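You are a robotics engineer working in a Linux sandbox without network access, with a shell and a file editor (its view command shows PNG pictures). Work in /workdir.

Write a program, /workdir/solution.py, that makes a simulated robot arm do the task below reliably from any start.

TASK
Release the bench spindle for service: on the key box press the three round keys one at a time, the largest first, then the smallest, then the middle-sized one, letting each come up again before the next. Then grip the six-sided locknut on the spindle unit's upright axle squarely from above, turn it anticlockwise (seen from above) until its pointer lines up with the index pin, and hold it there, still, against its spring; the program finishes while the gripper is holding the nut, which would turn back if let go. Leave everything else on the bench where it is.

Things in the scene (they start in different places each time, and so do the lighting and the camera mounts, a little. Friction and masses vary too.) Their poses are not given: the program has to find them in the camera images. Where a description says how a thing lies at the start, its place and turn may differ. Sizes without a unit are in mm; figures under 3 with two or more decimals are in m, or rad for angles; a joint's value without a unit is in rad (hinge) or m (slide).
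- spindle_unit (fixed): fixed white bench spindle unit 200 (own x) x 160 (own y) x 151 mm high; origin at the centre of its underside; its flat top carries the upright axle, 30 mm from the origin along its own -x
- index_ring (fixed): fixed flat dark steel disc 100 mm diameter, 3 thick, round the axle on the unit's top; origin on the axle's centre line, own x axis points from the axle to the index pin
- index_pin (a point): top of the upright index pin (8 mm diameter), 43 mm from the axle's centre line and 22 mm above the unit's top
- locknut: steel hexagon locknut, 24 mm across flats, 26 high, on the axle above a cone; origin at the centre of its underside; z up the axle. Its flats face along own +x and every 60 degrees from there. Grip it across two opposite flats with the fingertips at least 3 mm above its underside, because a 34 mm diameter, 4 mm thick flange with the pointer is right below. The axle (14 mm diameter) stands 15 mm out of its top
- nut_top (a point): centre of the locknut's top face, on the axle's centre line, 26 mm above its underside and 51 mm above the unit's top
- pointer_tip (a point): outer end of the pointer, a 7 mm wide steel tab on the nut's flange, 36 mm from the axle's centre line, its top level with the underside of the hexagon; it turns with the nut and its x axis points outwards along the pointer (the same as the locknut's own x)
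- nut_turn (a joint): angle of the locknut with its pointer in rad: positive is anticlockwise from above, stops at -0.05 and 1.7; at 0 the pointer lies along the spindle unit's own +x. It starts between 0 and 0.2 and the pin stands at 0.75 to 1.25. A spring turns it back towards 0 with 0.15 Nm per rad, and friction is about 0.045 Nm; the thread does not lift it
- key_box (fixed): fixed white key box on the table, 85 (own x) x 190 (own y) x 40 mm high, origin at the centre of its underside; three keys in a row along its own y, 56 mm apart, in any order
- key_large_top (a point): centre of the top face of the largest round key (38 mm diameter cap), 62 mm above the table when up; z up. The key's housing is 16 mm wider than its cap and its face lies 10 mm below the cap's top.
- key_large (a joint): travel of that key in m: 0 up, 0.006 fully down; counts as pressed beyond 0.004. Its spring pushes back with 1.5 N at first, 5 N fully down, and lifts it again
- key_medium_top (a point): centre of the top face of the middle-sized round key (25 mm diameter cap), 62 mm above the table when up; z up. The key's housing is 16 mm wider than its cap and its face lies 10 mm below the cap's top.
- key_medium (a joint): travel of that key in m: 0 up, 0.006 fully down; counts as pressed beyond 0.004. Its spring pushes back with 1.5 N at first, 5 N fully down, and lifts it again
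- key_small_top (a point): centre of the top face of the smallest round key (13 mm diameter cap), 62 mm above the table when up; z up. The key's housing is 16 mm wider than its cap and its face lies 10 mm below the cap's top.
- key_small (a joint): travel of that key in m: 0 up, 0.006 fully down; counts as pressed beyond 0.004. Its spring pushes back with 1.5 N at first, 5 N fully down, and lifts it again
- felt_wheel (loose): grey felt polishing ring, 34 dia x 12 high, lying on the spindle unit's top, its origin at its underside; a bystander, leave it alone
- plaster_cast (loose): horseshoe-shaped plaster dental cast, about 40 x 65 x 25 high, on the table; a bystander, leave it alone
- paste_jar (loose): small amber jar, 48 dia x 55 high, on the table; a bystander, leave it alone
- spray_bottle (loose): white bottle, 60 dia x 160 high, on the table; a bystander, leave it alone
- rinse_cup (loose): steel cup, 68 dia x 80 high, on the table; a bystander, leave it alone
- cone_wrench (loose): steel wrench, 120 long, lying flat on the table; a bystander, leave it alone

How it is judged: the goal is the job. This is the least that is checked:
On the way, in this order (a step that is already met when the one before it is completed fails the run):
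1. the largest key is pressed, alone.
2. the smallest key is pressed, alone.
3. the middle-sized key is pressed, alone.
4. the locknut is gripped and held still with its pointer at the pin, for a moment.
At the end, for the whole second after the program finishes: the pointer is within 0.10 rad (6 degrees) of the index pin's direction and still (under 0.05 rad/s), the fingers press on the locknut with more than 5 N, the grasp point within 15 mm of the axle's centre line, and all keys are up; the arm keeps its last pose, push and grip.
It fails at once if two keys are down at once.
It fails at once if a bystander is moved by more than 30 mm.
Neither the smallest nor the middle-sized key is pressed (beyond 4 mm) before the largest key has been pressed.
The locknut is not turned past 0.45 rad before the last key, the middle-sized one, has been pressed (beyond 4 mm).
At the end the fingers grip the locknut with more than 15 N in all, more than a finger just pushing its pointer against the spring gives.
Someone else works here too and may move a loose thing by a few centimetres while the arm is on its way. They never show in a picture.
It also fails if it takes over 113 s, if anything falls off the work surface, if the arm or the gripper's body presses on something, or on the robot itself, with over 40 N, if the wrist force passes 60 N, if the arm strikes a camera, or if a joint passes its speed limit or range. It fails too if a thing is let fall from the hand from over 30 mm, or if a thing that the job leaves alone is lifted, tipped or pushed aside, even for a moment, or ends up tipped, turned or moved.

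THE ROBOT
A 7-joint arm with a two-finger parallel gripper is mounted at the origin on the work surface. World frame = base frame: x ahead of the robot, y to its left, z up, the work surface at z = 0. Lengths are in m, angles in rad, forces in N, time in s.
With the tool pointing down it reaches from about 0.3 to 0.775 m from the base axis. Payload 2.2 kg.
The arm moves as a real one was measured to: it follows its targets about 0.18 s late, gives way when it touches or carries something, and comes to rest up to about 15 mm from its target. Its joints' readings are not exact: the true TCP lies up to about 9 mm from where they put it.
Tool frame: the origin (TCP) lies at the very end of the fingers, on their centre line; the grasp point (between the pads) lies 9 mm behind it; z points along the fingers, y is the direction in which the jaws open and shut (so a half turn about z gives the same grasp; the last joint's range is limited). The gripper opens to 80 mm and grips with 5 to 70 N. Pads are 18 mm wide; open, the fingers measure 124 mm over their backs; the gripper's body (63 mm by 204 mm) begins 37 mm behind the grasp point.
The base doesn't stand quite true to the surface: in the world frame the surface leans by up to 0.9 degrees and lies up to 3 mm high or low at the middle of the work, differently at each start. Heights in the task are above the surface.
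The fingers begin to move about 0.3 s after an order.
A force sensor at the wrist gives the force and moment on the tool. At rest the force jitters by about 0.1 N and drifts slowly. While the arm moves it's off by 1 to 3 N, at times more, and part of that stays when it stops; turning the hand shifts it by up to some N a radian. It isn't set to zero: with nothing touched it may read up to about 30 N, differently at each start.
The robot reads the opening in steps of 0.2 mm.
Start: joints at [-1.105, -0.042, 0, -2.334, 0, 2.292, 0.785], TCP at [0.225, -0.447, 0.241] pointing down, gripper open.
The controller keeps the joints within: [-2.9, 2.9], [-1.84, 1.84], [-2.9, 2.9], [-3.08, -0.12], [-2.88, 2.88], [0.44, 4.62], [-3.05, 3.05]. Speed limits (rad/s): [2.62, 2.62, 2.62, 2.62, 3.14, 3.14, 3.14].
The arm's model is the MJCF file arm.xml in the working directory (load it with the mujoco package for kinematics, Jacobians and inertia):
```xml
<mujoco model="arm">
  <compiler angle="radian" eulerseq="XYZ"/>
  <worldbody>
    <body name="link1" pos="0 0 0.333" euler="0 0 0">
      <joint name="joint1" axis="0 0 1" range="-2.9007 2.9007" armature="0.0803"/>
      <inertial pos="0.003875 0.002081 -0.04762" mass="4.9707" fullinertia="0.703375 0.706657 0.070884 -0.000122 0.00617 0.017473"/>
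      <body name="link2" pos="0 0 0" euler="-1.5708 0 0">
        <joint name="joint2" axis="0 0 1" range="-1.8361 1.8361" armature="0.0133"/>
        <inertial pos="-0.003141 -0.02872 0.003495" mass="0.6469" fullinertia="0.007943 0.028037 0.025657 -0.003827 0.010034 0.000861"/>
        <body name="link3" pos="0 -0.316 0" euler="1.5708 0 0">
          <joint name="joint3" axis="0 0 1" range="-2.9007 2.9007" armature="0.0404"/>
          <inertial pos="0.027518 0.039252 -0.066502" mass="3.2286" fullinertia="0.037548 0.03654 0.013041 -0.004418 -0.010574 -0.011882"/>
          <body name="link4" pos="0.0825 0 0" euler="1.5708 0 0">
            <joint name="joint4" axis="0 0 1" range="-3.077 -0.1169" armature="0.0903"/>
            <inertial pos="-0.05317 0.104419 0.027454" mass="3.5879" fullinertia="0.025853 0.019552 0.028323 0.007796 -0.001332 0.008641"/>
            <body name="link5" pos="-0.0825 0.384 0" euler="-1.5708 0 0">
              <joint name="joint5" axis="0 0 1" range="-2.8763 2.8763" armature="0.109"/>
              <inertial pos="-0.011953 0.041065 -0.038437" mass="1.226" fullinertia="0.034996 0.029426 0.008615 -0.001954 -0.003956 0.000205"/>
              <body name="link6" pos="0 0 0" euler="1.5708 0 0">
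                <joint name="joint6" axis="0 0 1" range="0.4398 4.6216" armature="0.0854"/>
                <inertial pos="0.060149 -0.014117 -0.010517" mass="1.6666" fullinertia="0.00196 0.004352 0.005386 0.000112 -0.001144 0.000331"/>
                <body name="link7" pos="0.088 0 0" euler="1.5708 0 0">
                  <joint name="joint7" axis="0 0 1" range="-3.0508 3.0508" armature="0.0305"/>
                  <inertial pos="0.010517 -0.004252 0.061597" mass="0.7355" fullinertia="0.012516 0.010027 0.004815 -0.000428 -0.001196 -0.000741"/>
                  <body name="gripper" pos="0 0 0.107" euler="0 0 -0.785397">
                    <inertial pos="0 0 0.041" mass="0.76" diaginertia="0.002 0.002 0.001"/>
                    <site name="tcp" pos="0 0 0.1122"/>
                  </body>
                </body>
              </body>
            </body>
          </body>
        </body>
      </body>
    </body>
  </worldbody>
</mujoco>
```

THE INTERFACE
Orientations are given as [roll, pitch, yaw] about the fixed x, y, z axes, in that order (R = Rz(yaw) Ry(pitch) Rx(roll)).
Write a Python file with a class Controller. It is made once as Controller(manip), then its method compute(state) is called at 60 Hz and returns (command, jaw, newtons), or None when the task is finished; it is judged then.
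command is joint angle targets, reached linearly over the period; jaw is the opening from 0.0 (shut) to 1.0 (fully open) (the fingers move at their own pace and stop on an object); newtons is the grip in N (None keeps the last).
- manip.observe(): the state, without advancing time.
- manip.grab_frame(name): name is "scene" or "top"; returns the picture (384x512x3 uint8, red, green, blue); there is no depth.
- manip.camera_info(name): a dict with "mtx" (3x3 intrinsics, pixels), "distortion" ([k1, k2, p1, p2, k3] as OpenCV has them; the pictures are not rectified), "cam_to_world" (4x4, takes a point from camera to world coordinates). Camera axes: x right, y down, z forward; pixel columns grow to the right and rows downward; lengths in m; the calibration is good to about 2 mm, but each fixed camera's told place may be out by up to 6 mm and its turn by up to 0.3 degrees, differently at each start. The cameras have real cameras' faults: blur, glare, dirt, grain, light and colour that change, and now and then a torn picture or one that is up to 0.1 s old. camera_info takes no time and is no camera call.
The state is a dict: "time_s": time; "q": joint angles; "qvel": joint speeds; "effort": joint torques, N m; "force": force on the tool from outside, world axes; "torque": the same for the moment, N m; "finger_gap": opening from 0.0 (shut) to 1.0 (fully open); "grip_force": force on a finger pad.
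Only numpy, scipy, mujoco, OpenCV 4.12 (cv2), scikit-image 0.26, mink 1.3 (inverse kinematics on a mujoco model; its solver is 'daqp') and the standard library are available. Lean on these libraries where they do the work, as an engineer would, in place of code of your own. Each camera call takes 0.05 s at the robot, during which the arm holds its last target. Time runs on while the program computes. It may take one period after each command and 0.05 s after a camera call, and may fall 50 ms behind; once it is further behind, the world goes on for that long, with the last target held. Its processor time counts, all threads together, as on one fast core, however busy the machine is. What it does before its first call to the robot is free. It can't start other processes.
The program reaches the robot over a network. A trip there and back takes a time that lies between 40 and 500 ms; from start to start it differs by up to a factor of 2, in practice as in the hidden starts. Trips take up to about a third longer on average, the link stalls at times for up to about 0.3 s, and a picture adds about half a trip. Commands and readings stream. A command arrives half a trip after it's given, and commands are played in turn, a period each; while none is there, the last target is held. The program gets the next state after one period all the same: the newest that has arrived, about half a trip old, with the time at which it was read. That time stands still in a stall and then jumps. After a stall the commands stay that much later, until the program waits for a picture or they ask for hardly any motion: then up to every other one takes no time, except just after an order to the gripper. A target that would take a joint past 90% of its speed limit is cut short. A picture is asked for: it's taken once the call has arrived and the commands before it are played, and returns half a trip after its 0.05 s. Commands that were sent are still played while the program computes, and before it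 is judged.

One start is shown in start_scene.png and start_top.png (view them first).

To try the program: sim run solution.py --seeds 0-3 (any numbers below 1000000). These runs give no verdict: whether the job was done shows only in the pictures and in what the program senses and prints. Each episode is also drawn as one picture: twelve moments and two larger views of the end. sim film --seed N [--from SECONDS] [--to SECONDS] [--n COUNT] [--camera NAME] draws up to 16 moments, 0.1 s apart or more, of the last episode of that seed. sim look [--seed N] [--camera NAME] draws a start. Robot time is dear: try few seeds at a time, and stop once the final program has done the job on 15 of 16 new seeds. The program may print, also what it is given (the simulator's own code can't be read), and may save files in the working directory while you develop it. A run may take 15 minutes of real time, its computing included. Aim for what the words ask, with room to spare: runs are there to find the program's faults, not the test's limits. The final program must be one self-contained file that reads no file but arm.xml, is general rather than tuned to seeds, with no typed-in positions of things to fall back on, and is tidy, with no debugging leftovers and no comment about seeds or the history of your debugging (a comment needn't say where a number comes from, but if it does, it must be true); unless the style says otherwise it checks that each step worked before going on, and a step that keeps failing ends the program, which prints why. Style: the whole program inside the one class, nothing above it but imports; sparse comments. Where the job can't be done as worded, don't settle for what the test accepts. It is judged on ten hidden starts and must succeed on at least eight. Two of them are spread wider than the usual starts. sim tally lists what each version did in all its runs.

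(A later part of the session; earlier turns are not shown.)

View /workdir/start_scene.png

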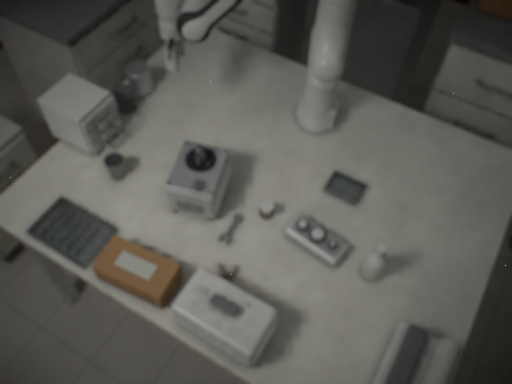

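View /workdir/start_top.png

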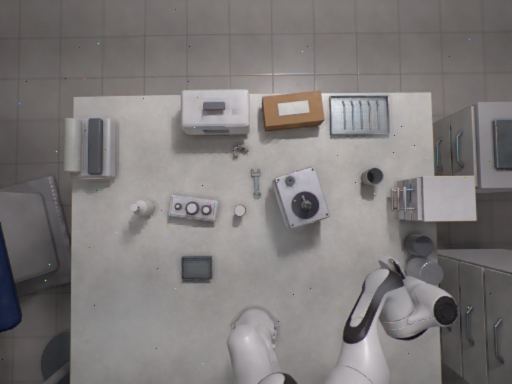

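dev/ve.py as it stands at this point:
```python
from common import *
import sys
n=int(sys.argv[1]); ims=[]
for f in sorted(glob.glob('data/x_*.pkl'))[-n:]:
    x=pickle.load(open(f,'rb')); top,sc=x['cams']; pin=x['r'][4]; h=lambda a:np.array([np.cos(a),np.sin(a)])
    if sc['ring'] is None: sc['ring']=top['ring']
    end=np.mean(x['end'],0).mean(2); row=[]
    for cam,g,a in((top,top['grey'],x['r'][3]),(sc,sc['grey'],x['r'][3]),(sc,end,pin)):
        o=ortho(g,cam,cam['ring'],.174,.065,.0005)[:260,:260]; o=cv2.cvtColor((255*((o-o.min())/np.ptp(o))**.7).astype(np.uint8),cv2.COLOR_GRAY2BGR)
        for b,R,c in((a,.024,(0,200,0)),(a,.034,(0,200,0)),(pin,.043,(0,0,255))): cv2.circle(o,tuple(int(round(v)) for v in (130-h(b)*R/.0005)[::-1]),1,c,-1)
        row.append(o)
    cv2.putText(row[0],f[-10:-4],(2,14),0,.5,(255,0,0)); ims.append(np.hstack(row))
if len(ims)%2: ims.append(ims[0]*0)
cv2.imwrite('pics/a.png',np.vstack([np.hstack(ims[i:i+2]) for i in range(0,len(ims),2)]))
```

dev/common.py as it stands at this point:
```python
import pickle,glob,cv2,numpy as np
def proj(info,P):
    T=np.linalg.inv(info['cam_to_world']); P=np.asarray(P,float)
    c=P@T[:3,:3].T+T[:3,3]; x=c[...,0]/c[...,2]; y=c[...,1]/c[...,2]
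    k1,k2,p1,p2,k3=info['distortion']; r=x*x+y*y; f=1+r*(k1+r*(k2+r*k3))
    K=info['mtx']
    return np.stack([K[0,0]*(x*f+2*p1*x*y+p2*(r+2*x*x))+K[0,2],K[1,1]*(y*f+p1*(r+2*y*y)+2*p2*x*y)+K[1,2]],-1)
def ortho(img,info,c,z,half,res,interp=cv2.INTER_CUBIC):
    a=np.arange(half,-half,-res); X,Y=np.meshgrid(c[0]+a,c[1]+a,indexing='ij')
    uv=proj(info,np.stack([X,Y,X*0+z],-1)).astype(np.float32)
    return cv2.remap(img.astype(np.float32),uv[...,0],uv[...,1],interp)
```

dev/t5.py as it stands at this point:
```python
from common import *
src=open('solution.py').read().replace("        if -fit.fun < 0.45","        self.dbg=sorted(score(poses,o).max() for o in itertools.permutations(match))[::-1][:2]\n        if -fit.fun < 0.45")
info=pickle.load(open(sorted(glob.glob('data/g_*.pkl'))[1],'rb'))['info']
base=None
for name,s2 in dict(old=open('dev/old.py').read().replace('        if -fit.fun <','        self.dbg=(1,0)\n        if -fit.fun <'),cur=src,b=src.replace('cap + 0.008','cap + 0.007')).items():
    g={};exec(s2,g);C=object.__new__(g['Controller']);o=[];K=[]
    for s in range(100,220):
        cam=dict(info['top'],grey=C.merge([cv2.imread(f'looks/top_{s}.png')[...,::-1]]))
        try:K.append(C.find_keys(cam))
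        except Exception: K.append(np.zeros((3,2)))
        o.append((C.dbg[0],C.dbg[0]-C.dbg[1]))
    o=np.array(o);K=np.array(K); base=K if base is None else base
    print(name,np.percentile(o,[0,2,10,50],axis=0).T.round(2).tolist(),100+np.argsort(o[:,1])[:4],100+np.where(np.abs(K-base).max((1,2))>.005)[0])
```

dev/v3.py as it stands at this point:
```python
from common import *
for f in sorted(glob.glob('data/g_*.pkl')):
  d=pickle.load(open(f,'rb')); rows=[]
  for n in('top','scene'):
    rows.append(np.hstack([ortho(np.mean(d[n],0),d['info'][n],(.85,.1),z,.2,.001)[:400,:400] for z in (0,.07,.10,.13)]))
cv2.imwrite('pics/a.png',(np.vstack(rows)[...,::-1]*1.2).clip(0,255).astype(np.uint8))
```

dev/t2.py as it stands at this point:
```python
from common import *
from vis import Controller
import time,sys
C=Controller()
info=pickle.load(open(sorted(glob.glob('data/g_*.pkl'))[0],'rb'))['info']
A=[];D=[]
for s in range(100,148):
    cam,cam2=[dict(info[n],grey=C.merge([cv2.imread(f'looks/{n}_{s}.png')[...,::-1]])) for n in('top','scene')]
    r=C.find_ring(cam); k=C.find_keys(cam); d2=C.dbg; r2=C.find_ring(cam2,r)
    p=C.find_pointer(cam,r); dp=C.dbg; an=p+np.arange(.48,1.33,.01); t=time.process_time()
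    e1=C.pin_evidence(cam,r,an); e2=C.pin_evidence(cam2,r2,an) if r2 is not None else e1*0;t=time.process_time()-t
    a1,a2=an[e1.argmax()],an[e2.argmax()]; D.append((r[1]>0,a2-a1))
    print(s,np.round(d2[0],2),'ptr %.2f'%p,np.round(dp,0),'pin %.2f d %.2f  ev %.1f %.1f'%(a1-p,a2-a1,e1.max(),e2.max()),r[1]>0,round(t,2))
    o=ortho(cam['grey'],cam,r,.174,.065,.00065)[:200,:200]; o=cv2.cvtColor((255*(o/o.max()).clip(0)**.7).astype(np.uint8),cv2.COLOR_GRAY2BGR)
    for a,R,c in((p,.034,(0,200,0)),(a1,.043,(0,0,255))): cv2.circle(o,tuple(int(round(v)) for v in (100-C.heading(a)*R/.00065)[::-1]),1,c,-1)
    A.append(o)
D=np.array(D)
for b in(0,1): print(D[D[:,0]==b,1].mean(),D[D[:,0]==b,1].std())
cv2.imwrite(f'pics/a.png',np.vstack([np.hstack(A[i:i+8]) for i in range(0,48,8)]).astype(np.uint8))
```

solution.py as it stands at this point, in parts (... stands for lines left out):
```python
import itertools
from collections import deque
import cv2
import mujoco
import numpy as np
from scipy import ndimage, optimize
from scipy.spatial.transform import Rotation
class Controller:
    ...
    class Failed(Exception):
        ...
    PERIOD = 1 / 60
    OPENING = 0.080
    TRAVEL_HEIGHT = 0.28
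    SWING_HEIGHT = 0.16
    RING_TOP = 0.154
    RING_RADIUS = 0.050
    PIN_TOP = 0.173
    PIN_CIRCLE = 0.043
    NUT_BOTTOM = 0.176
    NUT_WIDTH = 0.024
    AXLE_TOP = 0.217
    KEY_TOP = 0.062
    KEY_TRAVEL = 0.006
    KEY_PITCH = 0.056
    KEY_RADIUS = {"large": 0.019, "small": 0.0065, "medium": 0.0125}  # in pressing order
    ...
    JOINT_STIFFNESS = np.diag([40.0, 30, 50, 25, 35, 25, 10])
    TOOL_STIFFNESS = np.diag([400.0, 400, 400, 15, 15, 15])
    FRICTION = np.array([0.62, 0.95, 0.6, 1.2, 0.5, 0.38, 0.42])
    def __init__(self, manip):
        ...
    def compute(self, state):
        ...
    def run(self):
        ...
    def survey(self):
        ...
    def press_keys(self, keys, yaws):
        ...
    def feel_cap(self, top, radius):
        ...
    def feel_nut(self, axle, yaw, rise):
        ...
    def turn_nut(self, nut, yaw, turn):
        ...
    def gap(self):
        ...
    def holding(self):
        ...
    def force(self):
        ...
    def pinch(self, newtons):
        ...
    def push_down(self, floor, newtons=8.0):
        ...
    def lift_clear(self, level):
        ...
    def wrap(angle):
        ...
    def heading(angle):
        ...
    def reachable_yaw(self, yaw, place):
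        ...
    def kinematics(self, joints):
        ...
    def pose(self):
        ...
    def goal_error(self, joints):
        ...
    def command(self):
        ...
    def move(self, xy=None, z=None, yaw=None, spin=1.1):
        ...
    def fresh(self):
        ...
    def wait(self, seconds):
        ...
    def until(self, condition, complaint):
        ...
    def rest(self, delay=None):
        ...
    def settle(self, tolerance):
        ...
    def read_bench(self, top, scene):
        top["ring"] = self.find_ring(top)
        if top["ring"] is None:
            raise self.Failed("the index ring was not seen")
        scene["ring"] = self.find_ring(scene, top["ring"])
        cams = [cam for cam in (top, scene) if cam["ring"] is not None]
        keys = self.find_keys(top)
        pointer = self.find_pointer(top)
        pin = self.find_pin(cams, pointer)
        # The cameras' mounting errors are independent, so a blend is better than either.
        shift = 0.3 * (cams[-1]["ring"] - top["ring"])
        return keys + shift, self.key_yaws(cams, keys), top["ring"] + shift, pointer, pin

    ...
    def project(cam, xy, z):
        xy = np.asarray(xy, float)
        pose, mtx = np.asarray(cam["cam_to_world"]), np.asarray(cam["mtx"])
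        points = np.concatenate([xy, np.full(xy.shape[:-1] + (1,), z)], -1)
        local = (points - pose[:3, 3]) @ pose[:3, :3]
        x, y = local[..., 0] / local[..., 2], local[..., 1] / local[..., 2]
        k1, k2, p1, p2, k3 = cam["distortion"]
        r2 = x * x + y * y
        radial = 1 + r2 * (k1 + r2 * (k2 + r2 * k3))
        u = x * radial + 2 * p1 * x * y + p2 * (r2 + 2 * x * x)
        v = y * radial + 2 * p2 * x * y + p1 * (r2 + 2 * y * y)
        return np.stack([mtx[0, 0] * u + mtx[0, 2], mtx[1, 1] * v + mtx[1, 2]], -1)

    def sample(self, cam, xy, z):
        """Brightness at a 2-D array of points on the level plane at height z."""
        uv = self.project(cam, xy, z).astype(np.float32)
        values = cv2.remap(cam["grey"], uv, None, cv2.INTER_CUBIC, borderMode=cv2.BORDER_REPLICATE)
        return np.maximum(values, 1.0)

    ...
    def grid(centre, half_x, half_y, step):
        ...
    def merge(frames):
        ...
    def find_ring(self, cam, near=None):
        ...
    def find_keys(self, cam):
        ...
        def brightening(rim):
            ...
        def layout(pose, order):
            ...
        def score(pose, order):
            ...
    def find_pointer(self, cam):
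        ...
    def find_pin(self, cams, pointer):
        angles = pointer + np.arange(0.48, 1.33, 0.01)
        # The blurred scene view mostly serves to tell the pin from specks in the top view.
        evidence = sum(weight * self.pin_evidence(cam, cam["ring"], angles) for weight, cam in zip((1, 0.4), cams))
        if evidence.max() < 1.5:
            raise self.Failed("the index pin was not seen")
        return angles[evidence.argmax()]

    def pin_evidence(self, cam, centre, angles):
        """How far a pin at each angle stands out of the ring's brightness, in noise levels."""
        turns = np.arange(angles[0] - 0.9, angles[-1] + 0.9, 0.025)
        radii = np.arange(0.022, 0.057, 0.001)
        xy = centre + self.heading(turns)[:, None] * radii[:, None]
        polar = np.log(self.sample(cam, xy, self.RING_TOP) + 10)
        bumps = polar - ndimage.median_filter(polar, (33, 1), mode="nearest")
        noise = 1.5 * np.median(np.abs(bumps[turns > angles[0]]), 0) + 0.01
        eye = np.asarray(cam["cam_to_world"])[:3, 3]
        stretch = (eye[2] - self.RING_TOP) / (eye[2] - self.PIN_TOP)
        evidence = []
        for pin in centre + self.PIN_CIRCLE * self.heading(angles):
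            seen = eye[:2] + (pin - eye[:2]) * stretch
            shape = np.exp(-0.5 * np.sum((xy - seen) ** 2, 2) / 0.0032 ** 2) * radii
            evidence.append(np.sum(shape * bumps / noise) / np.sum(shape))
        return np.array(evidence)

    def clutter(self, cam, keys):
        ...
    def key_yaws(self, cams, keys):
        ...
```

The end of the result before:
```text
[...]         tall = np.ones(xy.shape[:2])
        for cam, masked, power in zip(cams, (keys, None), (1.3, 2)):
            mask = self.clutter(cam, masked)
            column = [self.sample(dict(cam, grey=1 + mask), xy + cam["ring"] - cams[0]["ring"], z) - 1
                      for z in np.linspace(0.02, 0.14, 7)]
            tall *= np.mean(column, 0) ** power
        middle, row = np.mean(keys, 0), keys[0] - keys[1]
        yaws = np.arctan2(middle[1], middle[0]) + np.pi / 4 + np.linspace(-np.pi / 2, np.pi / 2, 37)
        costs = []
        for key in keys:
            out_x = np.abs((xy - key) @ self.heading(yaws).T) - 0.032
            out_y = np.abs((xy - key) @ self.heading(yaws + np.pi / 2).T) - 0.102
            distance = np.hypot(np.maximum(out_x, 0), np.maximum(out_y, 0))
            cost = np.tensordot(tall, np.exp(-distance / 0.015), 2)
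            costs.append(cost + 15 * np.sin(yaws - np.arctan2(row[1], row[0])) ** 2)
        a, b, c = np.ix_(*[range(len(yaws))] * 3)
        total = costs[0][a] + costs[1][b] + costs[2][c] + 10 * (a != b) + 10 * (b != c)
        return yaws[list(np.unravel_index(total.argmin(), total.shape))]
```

```bash
cd /workdir; python3 - <<'E'
s=open('solution.py').read()
i=s.index("        xy = np.asarray(xy, float)");j=s.index("    def sample")
s=s[:i]+'''        pose = np.asarray(cam["cam_to_world"])
        local = (np.insert(xy.reshape(-1, 2), 2, z, axis=1) - pose[:3, 3]) @ pose[:3, :3]
        mtx, distortion = np.asarray(cam["mtx"]), np.asarray(cam["distortion"])
        return cv2.projectPoints(local, np.zeros(3), np.zeros(3), mtx, distortion)[0].reshape(xy.shape)

'''+s[j:]
s=s.replace("so a blend is better than either","so a blend tends to be closer")
open('solution.py','w').write(s)
E
sim run solution.py --seeds 1000-1003
```

```text
seed 1000: ran (68.56 s, 0.44 s of it while the program computed)
  peaks (forces smoothed over 0.04 s; joint_speed as a share of its limit): {'wrist_N': 12.86, 'joint_speed': 0.51}
  printed:
    Pressed and released the large key (stop felt at z = 0.0563 m).
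    Pressed and released the small key (stop felt at z = 0.0579 m).
    Pressed and released the medium key (stop felt at z = 0.0571 m).
    Done: pointer turned from -0.09 to the pin at 0.65 rad (hand off by 0.000), held with 60 N across 23.6 mm.
seed 1001: ran (56.78 s, 0.52 s of it while the program computed)
  peaks (forces smoothed over 0.04 s; joint_speed as a share of its limit): {'wrist_N': 10.93, 'joint_speed': 0.5}
  printed:
    Pressed and released the large key (stop felt at z = 0.0577 m).
    Pressed and released the small key (stop felt at z = 0.0579 m).
    Pressed and released the medium key (stop felt at z = 0.0578 m).
    Done: pointer turned from 0.35 to the pin at 1.38 rad (hand off by 0.000), held with 60 N across 23.6 mm.
seed 1002: ran (66.58 s, 0.46 s of it while the program computed)
  peaks (forces smoothed over 0.04 s; joint_speed as a share of its limit): {'wrist_N': 12.61, 'joint_speed': 0.51}
  printed:
    Pressed and released the large key (stop felt at z = 0.0608 m).
    Pressed and released the small key (stop felt at z = 0.0604 m).
    Pressed and released the medium key (stop felt at z = 0.0605 m).
    Done: pointer turned from 0.06 to the pin at 0.87 rad (hand off by 0.001), held with 60 N across 23.7 mm.
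seed 1003: ran (66.99 s, 0.44 s of it while the program computed)
  peaks (forces smoothed over 0.04 s; joint_speed as a share of its limit): {'wrist_N': 12.87, 'joint_speed': 0.5}
  printed:
    Pressed and released the large key (stop felt at z = 0.0604 m).
    Pressed and released the small key (stop felt at z = 0.0606 m).
    Pressed and released the medium key (stop felt at z = 0.0605 m).
    Done: pointer turned from 0.34 to the pin at 1.22 rad (hand off by 0.000), held with 60 N across 23.7 mm.
seed 1000 drawn, picture: /workdir/pics/film_15_1000.png
seed 1001 drawn, picture: /workdir/pics/film_15_1001.png
seed 1002 drawn, picture: /workdir/pics/film_15_1002.png
seed 1003 drawn, picture: /workdir/pics/film_15_1003.png
4 run
```

```bash
cd /workdir; sim run solution.py --seeds 1004-1009 | tee dev/r1.txt | grep -v drawn
```

```text
seed 1004: ran (63.3 s, 0.41 s of it while the program computed)
  peaks (forces smoothed over 0.04 s; joint_speed as a share of its limit): {'wrist_N': 13.91, 'joint_speed': 0.5}
  printed:
    Pressed and released the large key (stop felt at z = 0.0581 m).
    Pressed and released the small key (stop felt at z = 0.0579 m).
    Pressed and released the medium key (stop felt at z = 0.0584 m).
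    Done: pointer turned from 0.06 to the pin at 0.67 rad (hand off by 0.000), held with 60 N across 23.6 mm.
seed 1005: ran (65.9 s, 0.42 s of it while the program computed)
  peaks (forces smoothed over 0.04 s; joint_speed as a share of its limit): {'wrist_N': 14.3, 'joint_speed': 0.5}
  printed:
    Pressed and released the large key (stop felt at z = 0.0580 m).
    Pressed and released the small key (stop felt at z = 0.0576 m).
    Pressed and released the medium key (stop felt at z = 0.0574 m).
    Done: pointer turned from 0.12 to the pin at 1.17 rad (hand off by 0.000), held with 60 N across 23.6 mm.
seed 1006: ran (59.13 s, 0.57 s of it while the program computed)
  peaks (forces smoothed over 0.04 s; joint_speed as a share of its limit): {'wrist_N': 12.46, 'joint_speed': 0.5}
  printed:
    Pressed and released the large key (stop felt at z = 0.0636 m).
    Pressed and released the small key (stop felt at z = 0.0646 m).
    Pressed and released the medium key (stop felt at z = 0.0657 m).
    Done: pointer turned from -0.02 to the pin at 0.60 rad (hand off by 0.000), held with 60 N across 23.6 mm.
seed 1007: ran (61.53 s, 0.47 s of it while the program computed)
  peaks (forces smoothed over 0.04 s; joint_speed as a share of its limit): {'wrist_N': 12.61, 'joint_speed': 0.5}
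  printed:
    Pressed and released the large key (stop felt at z = 0.0586 m).
    Pressed and released the small key (stop felt at z = 0.0590 m).
    Pressed and released the medium key (stop felt at z = 0.0588 m).
    Done: pointer turned from -0.12 to the pin at 1.21 rad (hand off by 0.000), held with 60 N across 23.6 mm.
seed 1008: ran (58.18 s, 0.42 s of it while the program computed)
  peaks (forces smoothed over 0.04 s; joint_speed as a share of its limit): {'wrist_N': 11.87, 'joint_speed': 0.53}
  printed:
    Pressed and released the large key (stop felt at z = 0.0635 m).
    Pressed and released the small key (stop felt at z = 0.0643 m).
    Pressed and released the medium key (stop felt at z = 0.0627 m).
    Done: pointer turned from 0.46 to the pin at 1.29 rad (hand off by 0.000), held with 60 N across 23.6 mm.
seed 1009: ran (61.57 s, 0.44 s of it while the program computed)
  peaks (forces smoothed over 0.04 s; joint_speed as a share of its limit): {'wrist_N': 12.58, 'joint_speed': 0.5}
  printed:
    Pressed and released the large key (stop felt at z = 0.0594 m).
    Pressed and released the small key (stop felt at z = 0.0599 m).
    Pressed and released the medium key (stop felt at z = 0.0588 m).
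    Done: pointer turned from -0.03 to the pin at 0.99 rad (hand off by 0.000), held with 59 N across 23.6 mm.
6 run
```

```bash
cd /workdir; cat solution.py dev/tail.py - > dev/see.py <<'E'
    def press_keys(s,*a): raise s.Failed('look only')
E
sim run dev/see.py --seeds 1007; python3 dev/ve.py 1; python3 - <<'E'
import sys,pickle,glob,numpy as np,cv2
from solution import Controller
C=object.__new__(Controller);x=pickle.load(open(sorted(glob.glob('data/x_*.pkl'))[-1],'rb'))
an=np.arange(.3,1.5,.04);np.set_printoptions(precision=1,suppress=True,linewidth=220);print((an*100).round())
for c in x['cams']: print(C.pin_evidence(c,c['ring'],an))
cv2.imwrite('pics/a.png',cv2.resize(cv2.imread('pics/a.png')[:,:520],None,fx=2.5,fy=2.5))
E
```

View /workdir/pics/a.png

```text
seed 1007: ran (6.16 s, 0.45 s of it while the program computed)
  peaks (forces smoothed over 0.04 s; joint_speed as a share of its limit): {'wrist_N': 0.06, 'joint_speed': 0.0}
  printed:
    pin 1.205 ev 10.6; pin 0.955 ev 5.1; 0.0 lag 0.48 keys [530.6 411.4 558.6 302.9 544.6 357.2] [108.2 108.2 108.2] axle [ 517.9 -175.6] ptr -0.125 pin 1.205
    Stopped: look only
    log 1799219262345
1 run
[ 30.  34.  38.  42.  46.  50.  54.  58.  62.  66.  70.  74.  78.  82.  86.  90.  94.  98. 102. 106. 110. 114. 118. 122. 126. 130. 134. 138. 142. 146.]
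[-0.1 -0.1 -0.1 -0.   0.1  0.2  0.3  0.3  0.2  0.  -0.1  0.1  1.   2.8  5.4  8.2  9.8  9.7  8.3  7.2  8.1 11.  13.9 14.7 12.4  8.1  3.7  0.6 -0.9 -1.3]
[-0.1 -0.2 -0.2 -0.1 -0.1 -0.1 -0.   0.  -0.   0.   0.1  0.4  1.   2.   3.3  4.4  5.   4.8  4.   2.7  1.6  0.7  0.2  0.  -0.1 -0.1 -0.1 -0.1 -0.   0. ]
```

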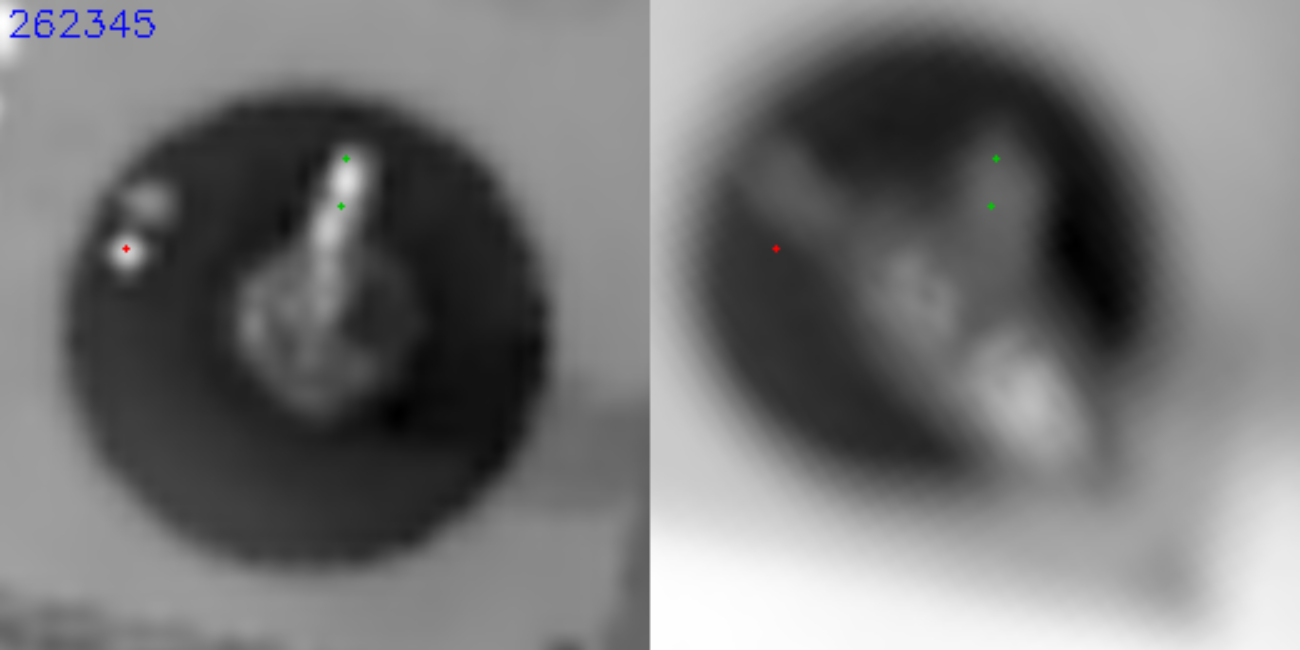

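```bash
cd /workdir; cp solution.py dev/old.py; python3 - <<'E'
s=open('solution.py').read()
i=s.index("        # The blurred scene view");j=s.index("    def pin_evidence")
s=s[:i]+'''        views = np.array([self.pin_evidence(cam, cam["ring"], angles) for cam in cams])
        # A speck shows in one camera only, so agreement picks the pin; the sharper top view then places it.
        agreed = angles[np.log(np.maximum(views, 0) + 1.2).prod(0).argmax()]
        evidence = np.dot((1, 0.4)[:len(views)], views) * (np.abs(angles - agreed) < 0.065)
        if evidence.max() < 1.5 or evidence.argmax() in (0, len(angles) - 1):
            raise self.Failed("the index pin was not seen")
        return angles[evidence.argmax()]

'''+s[j:]
open('solution.py','w').write(s)
E
cat > dev/t7.py <<'E'
from common import *
def load(f):
    g={};exec(open(f).read(),g);return object.__new__(g['Controller'])
O,C=load('dev/old.py'),load('solution.py')
for f in sorted(glob.glob('data/x_*.pkl')):
    x=pickle.load(open(f,'rb'));print('%.3f %.3f'%(x['r'][4],C.find_pin(x['cams'],x['r'][3])),end=' | ')
info=pickle.load(open(sorted(glob.glob('data/g_*.pkl'))[0],'rb'))['info'];rng=np.random.default_rng(0);D=[];H=[]
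for s in range(100,148):
    cams=[dict(info[n],grey=C.merge([cv2.imread(f'looks/{n}_{s}.png')[...,::-1]])) for n in('top','scene')]
    cams[0]['ring']=C.find_ring(cams[0]);cams[1]['ring']=C.find_ring(cams[1],cams[0]['ring']);p=C.find_pointer(cams[0])
    a=C.find_pin(cams,p);D.append(a-O.find_pin(cams,p))
    for k in(0,0,1):
        c=[dict(c,grey=c['grey'].copy()) for c in cams];u,v=C.project(c[k],c[k]['ring']+.043*C.heading(p+rng.uniform(.5,1.3)),.173).round().astype(int);c[k]['grey'][v,u]+=90
        try:H.append((O.find_pin(c,p)-a,C.find_pin(c,p)-a))
        except C.Failed:H.append((1,1))
print('\nclean change',np.abs(D).max(),'wrong with hot pixel old/new',(np.abs(H)>.08).mean(0))
E
python3 dev/t7.py; sim run solution.py --seeds 1007 | grep -v drawn
```

```text
1.221 1.231 | 0.870 0.860 | 1.221 1.231 | 0.870 0.860 | 1.030 1.030 | 1.046 1.046 | 0.972 0.972 | 0.885 0.885 | 1.205 0.955 | 
clean change 0.0 wrong with hot pixel old/new [0.01388889 0.00694444]
seed 1007: ran (62.07 s, 0.37 s of it while the program computed)
  peaks (forces smoothed over 0.04 s; joint_speed as a share of its limit): {'wrist_N': 12.17, 'joint_speed': 0.5}
  printed:
    Pressed and released the large key (stop felt at z = 0.0587 m).
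    Pressed and released the small key (stop felt at z = 0.0590 m).
    Pressed and released the medium key (stop felt at z = 0.0588 m).
    Done: pointer turned from -0.12 to the pin at 0.96 rad (hand off by 0.000), held with 60 N across 23.6 mm.
1 run
```

```bash
cd /workdir; for r in 2000-2003 2004-2007; do sim run solution.py --seeds $r; done | tee dev/f1.txt | grep -v -e drawn -e printed
```

```text
seed 2000: ran (58.51 s, 0.45 s of it while the program computed)
  peaks (forces smoothed over 0.04 s; joint_speed as a share of its limit): {'wrist_N': 12.04, 'joint_speed': 0.53}
    Pressed and released the large key (stop felt at z = 0.0618 m).
    Pressed and released the small key (stop felt at z = 0.0609 m).
    Pressed and released the medium key (stop felt at z = 0.0605 m).
    Done: pointer turned from 0.17 to the pin at 0.88 rad (hand off by 0.000), held with 60 N across 23.7 mm.
seed 2001: ran (60.16 s, 0.44 s of it while the program computed)
  peaks (forces smoothed over 0.04 s; joint_speed as a share of its limit): {'wrist_N': 14.14, 'joint_speed': 0.57}
    Pressed and released the large key (stop felt at z = 0.0569 m).
    Pressed and released the small key (stop felt at z = 0.0573 m).
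    Pressed and released the medium key (stop felt at z = 0.0580 m).
    Done: pointer turned from 0.49 to the pin at 1.13 rad (hand off by 0.001), held with 59 N across 23.7 mm.
seed 2002: ran (60.06 s, 0.37 s of it while the program computed)
  peaks (forces smoothed over 0.04 s; joint_speed as a share of its limit): {'wrist_N': 12.29, 'joint_speed': 0.5}
    Pressed and released the large key (stop felt at z = 0.0628 m).
    Pressed and released the small key (stop felt at z = 0.0622 m).
    Pressed and released the medium key (stop felt at z = 0.0625 m).
    Done: pointer turned from -0.10 to the pin at 0.57 rad (hand off by 0.000), held with 60 N across 23.6 mm.
seed 2003: ran (62.21 s, 0.39 s of it while the program computed)
  peaks (forces smoothed over 0.04 s; joint_speed as a share of its limit): {'wrist_N': 14.17, 'joint_speed': 0.5}
    Pressed and released the large key (stop felt at z = 0.0586 m).
    Pressed and released the small key (stop felt at z = 0.0584 m).
    Pressed and released the medium key (stop felt at z = 0.0585 m).
    Done: pointer turned from 0.54 to the pin at 1.26 rad (hand off by 0.000), held with 59 N across 23.7 mm.
4 run
seed 2004: ran (68.25 s, 0.42 s of it while the program computed)
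  peaks (forces smoothed over 0.04 s; joint_speed as a share of its limit): {'wrist_N': 12.94, 'joint_speed': 0.52}
    Pressed and released the large key (stop felt at z = 0.0632 m).
    Pressed and released the small key (stop felt at z = 0.0634 m).
    Pressed and released the medium key (stop felt at z = 0.0639 m).
    Done: pointer turned from 0.22 to the pin at 1.05 rad (hand off by 0.000), held with 60 N across 23.6 mm.
seed 2005: ran (63.46 s, 0.53 s of it while the program computed)
  peaks (forces smoothed over 0.04 s; joint_speed as a share of its limit): {'wrist_N': 13.43, 'joint_speed': 0.5}
    Pressed and released the large key (stop felt at z = 0.0566 m).
    Pressed and released the small key (stop felt at z = 0.0555 m).
    Pressed and released the medium key (stop felt at z = 0.0554 m).
    Done: pointer turned from 0.38 to the pin at 1.30 rad (hand off by 0.000), held with 60 N across 23.6 mm.
seed 2006: ran (62.03 s, 0.56 s of it while the program computed)
  peaks (forces smoothed over 0.04 s; joint_speed as a share of its limit): {'wrist_N': 12.58, 'joint_speed': 0.5}
    Pressed and released the large key (stop felt at z = 0.0606 m).
    Pressed and released the small key (stop felt at z = 0.0603 m).
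    Pressed and released the medium key (stop felt at z = 0.0607 m).
    Done: pointer turned from 0.01 to the pin at 1.09 rad (hand off by 0.001), held with 60 N across 23.6 mm.
seed 2007: ran (61.13 s, 0.53 s of it while the program computed)
  peaks (forces smoothed over 0.04 s; joint_speed as a share of its limit): {'wrist_N': 12.69, 'joint_speed': 0.5}
    Pressed and released the large key (stop felt at z = 0.0627 m).
    Pressed and released the small key (stop felt at z = 0.0640 m).
    Pressed and released the medium key (stop felt at z = 0.0635 m).
    Done: pointer turned from 0.24 to the pin at 1.32 rad (hand off by 0.000), held with 60 N across 23.6 mm.
4 run
```

```bash
cd /workdir; for r in 2008-2011 2012-2015; do sim run solution.py --seeds $r; done | tee dev/f2.txt | grep -v -e drawn -e printed
for s in $(seq 2000 2015); do p=$(sim look --seed $s --camera top | sed -n 's/picture: //p'); mv $p looks/top_$s.png; done
cat > dev/chk.py <<'E'
from common import *
import re
g={};exec(open('solution.py').read(),g);C=object.__new__(g['Controller'])
info=pickle.load(open(sorted(glob.glob('data/g_*.pkl'))[1],'rb'))['info']
txt=open('dev/f1.txt').read()+open('dev/f2.txt').read();A=[];B=[]
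for s in range(2000,2016):
    p,a=map(float,re.search(r'seed %d: ran.*?from (\S+) to the pin at (\S+)'%s,txt,re.S).groups())
    im=cv2.imread(f'looks/top_{s}.png');cam=dict(info['top'],grey=C.merge([im[...,::-1]]));r=C.find_ring(cam);k=C.find_keys(cam)
    n=lambda o:np.ascontiguousarray((255*(o/o.max()).clip(0)**.8).astype(np.uint8))
    o=n(ortho(im,cam,r,.174,.065,.00065)[:200,:200])
    for b,R,c in((p,.034,(0,200,0)),(a,.043,(0,0,255))): cv2.circle(o,tuple(int(round(v)) for v in (100-C.heading(b)*R/.00065)[::-1]),1,c,-1)
    c=k.mean(0);o2=n(ortho(im,cam,c,.059,.1,.001)[:200,:200])
    for q,col in zip(k,[(0,0,255),(0,200,0),(255,0,0)]): cv2.circle(o2,tuple(int(v) for v in (100-(q-c)*1000)[::-1]),2,col,-1)
    A.append(np.hstack([o,o2]))
    e=cv2.resize(cv2.imread(glob.glob(f'pics/film_*_{s}.png')[0])[675:,:600],(512,384),interpolation=cv2.INTER_AREA)
    u,v=[cv2.cvtColor(x,cv2.COLOR_BGR2GRAY)[115:285,95:415].astype(np.float32) for x in(im,e)];u,v=[150*x/cv2.GaussianBlur(x,(0,0),15) for x in(u,v)]
    B.append(cv2.resize(np.dstack([v,v,u]).clip(0,255).astype(np.uint8),None,fx=1.4,fy=1.4))
for f,I in(('a',A),('b',B)):cv2.imwrite(f'pics/{f}.png',np.vstack([np.hstack(I[i:i+4]) for i in range(0,16,4)]))
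E
python3 dev/chk.py; sim tally
```

View /workdir/pics/a.png

View /workdir/pics/b.png

```text
seed 2008: ran (72.02 s, 0.55 s of it while the program computed)
  peaks (forces smoothed over 0.04 s; joint_speed as a share of its limit): {'wrist_N': 12.98, 'joint_speed': 0.5}
    Pressed and released the large key (stop felt at z = 0.0603 m).
    Pressed and released the small key (stop felt at z = 0.0598 m).
    Pressed and released the medium key (stop felt at z = 0.0608 m).
    Done: pointer turned from -0.18 to the pin at 0.57 rad (hand off by 0.001), held with 60 N across 23.6 mm.
seed 2009: ran (65.57 s, 0.58 s of it while the program computed)
  peaks (forces smoothed over 0.04 s; joint_speed as a share of its limit): {'wrist_N': 16.54, 'joint_speed': 0.5}
    Pressed and released the large key (stop felt at z = 0.0598 m).
    Pressed and released the small key (stop felt at z = 0.0579 m).
    Pressed and released the medium key (stop felt at z = 0.0599 m).
    Done: pointer turned from -0.01 to the pin at 0.96 rad (hand off by 0.001), held with 60 N across 23.6 mm.
seed 2010: ran (66.85 s, 0.51 s of it while the program computed)
  peaks (forces smoothed over 0.04 s; joint_speed as a share of its limit): {'wrist_N': 13.28, 'joint_speed': 0.5}
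    Pressed and released the large key (stop felt at z = 0.0577 m).
    Pressed and released the small key (stop felt at z = 0.0581 m).
    Pressed and released the medium key (stop felt at z = 0.0587 m).
    Done: pointer turned from -0.05 to the pin at 0.72 rad (hand off by 0.000), held with 60 N across 23.6 mm.
seed 2011: ran (61.13 s, 0.51 s of it while the program computed)
  peaks (forces smoothed over 0.04 s; joint_speed as a share of its limit): {'wrist_N': 12.59, 'joint_speed': 0.5}
    Pressed and released the large key (stop felt at z = 0.0607 m).
    Pressed and released the small key (stop felt at z = 0.0610 m).
    Pressed and released the medium key (stop felt at z = 0.0603 m).
    Done: pointer turned from -0.07 to the pin at 1.04 rad (hand off by 0.001), held with 60 N across 23.6 mm.
4 run
seed 2012: ran (58.98 s, 0.55 s of it while the program computed)
  peaks (forces smoothed over 0.04 s; joint_speed as a share of its limit): {'wrist_N': 12.96, 'joint_speed': 0.5}
    Pressed and released the large key (stop felt at z = 0.0623 m).
    Pressed and released the small key (stop felt at z = 0.0617 m).
    Pressed and released the medium key (stop felt at z = 0.0630 m).
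    Done: pointer turned from -0.09 to the pin at 0.83 rad (hand off by 0.000), held with 60 N across 23.6 mm.
seed 2013: ran (68.48 s, 0.47 s of it while the program computed)
  peaks (forces smoothed over 0.04 s; joint_speed as a share of its limit): {'wrist_N': 12.73, 'joint_speed': 0.5}
    Pressed and released the large key (stop felt at z = 0.0615 m).
    Pressed and released the small key (stop felt at z = 0.0615 m).
    Pressed and released the medium key (stop felt at z = 0.0613 m).
    Done: pointer turned from 0.25 to the pin at 1.21 rad (hand off by 0.000), held with 60 N across 23.7 mm.
seed 2014: ran (60.98 s, 0.61 s of it while the program computed)
  peaks (forces smoothed over 0.04 s; joint_speed as a share of its limit): {'wrist_N': 11.93, 'joint_speed': 0.5}
    Pressed and released the large key (stop felt at z = 0.0577 m).
    Pressed and released the small key (stop felt at z = 0.0584 m).
    Pressed and released the medium key (stop felt at z = 0.0580 m).
    Done: pointer turned from 0.19 to the pin at 0.80 rad (hand off by 0.000), held with 60 N across 23.6 mm.
seed 2015: ran (59.28 s, 0.6 s of it while the program computed)
  peaks (forces smoothed over 0.04 s; joint_speed as a share of its limit): {'wrist_N': 12.04, 'joint_speed': 0.51}
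    Pressed and released the large key (stop felt at z = 0.0561 m).
    Pressed and released the small key (stop felt at z = 0.0551 m).
    Pressed and released the medium key (stop felt at z = 0.0547 m).
    Done: pointer turned from 0.45 to the pin at 1.09 rad (hand off by 0.000), held with 59 N across 23.7 mm.
4 run
version 1, dev/grab.py: 2 runs, on seeds 0-1; peak wrist force 0 N, highest fall 0 mm, largest shift of a thing to be left alone 0 mm
version 2, dev/exp1.py: 1 runs, on seeds 0; peak wrist force 19 N, highest fall 0 mm, largest shift of a thing to be left alone 0 mm
version 3, dev/logged.py: 2 runs, on seeds 0-1; peak wrist force 15 N, highest fall 0 mm, largest shift of a thing to be left alone 0 mm
version 4, dev/inject.py: 2 runs, on seeds 0-1; peak wrist force 16 N, highest fall 0 mm, largest shift of a thing to be left alone 0 mm
version 5, dev/logged.py: 4 runs, on seeds 118,130,153,172; peak wrist force 14 N, highest fall 0 mm, largest shift of a thing to be left alone 0 mm
version 6, solution.py: 10 runs, on seeds 1000-1009; peak wrist force 14 N, highest fall 0 mm, largest shift of a thing to be left alone 0 mm
version 7, dev/see.py: 1 runs, on seeds 1007; peak wrist force 0 N, highest fall 0 mm, largest shift of a thing to be left alone 0 mm
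version 8, solution.py as it stands: 17 runs, on seeds 1007,2000-2015; peak wrist force 16 N, highest fall 0 mm, largest shift of a thing to be left alone 0 mm
```

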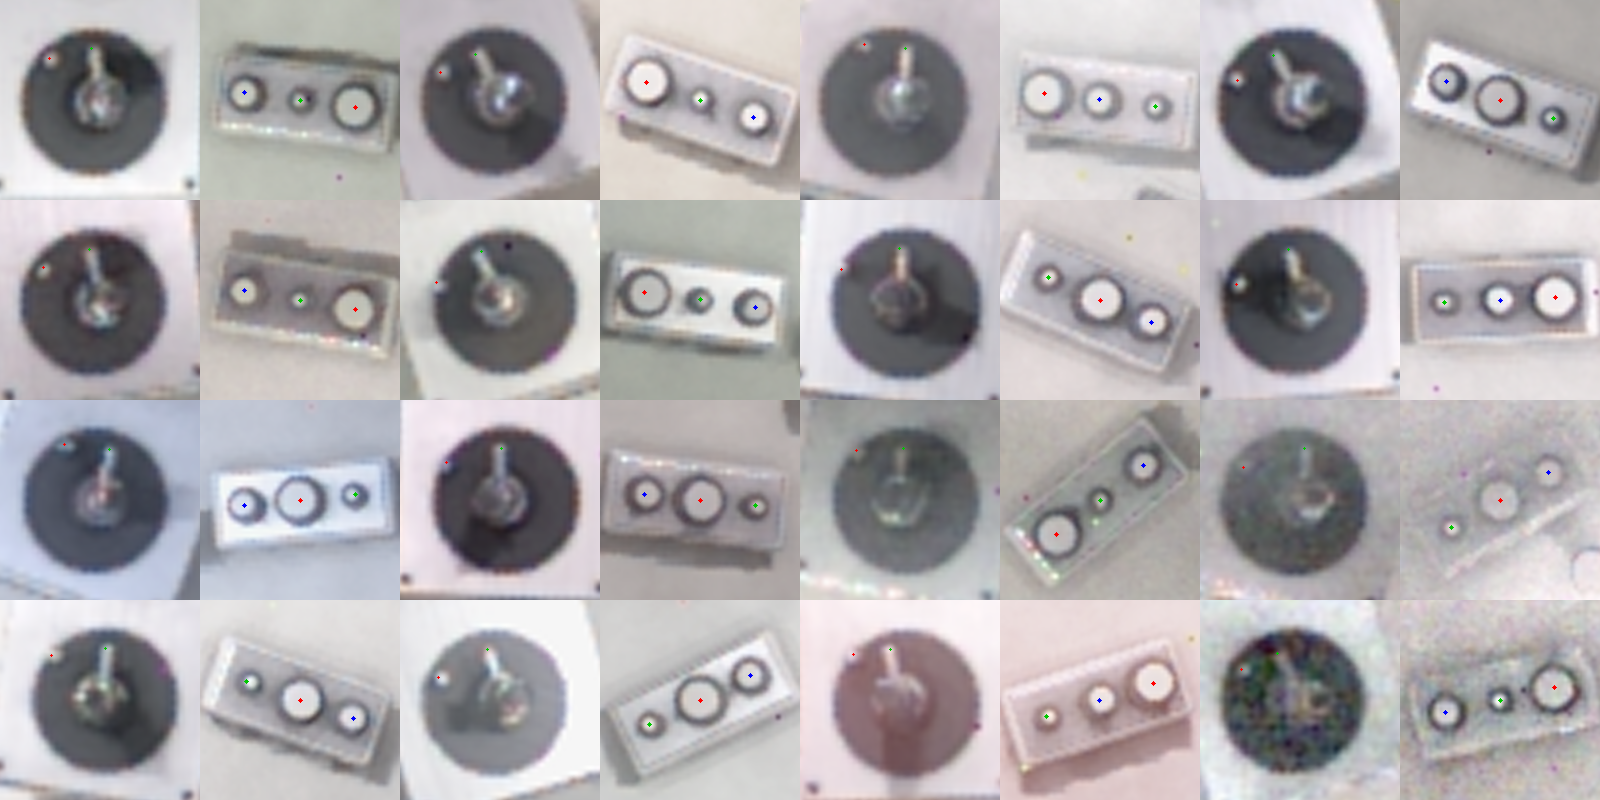

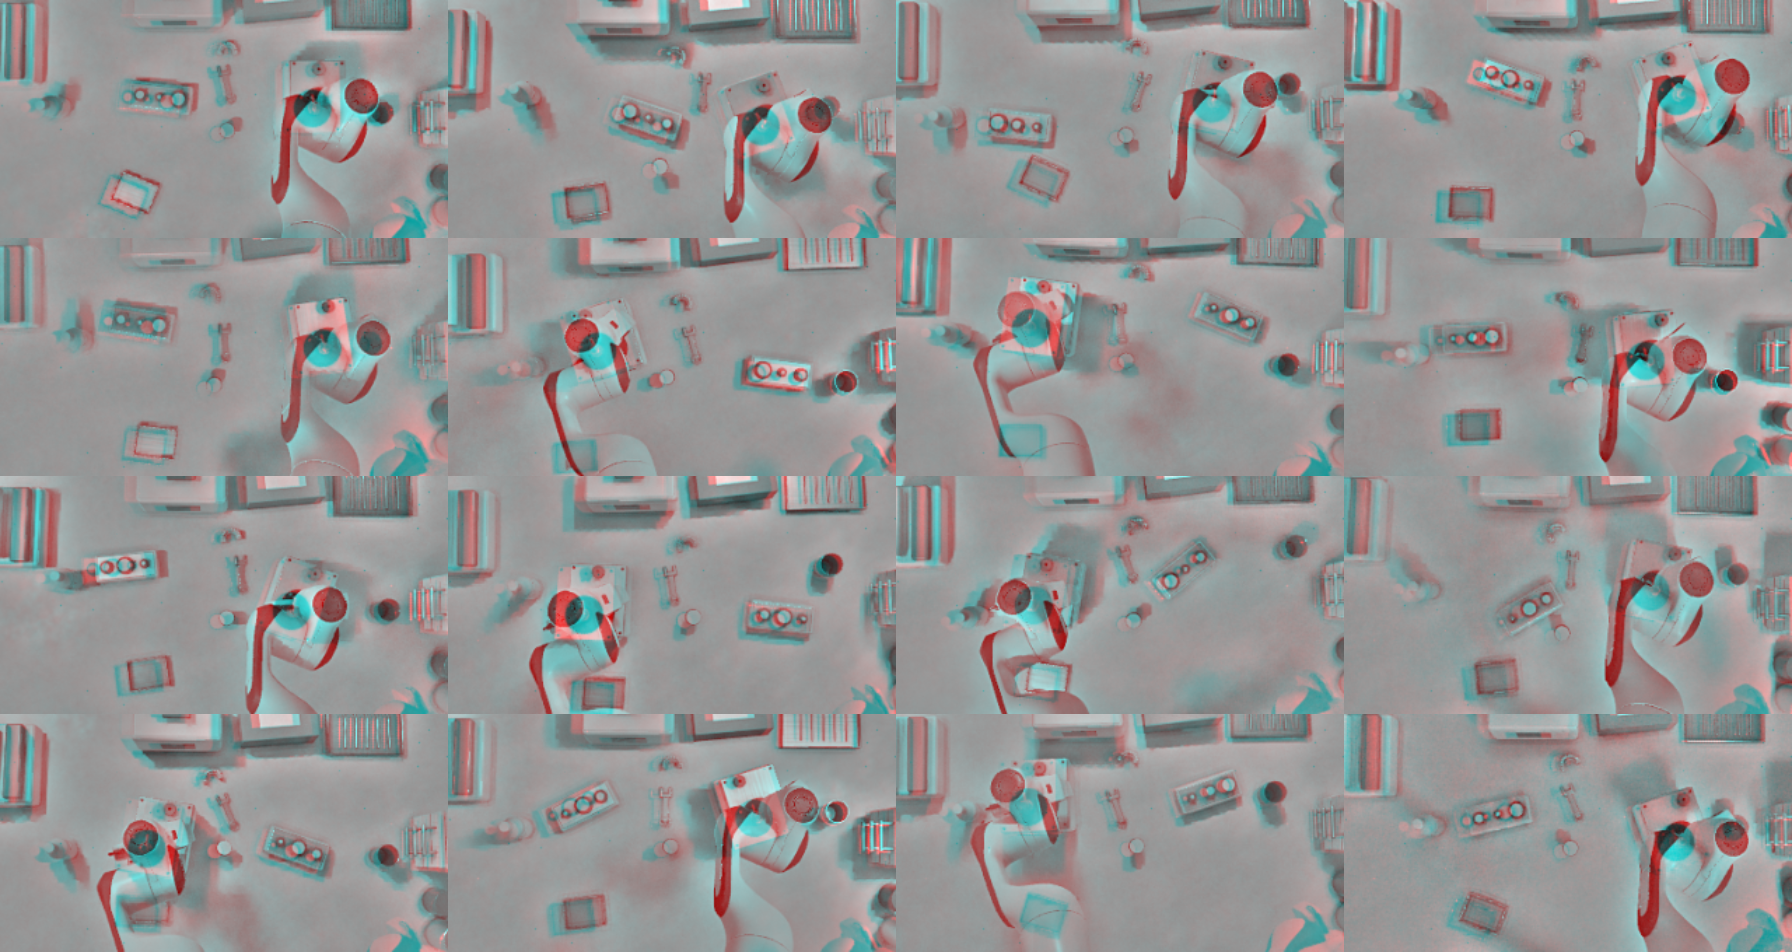

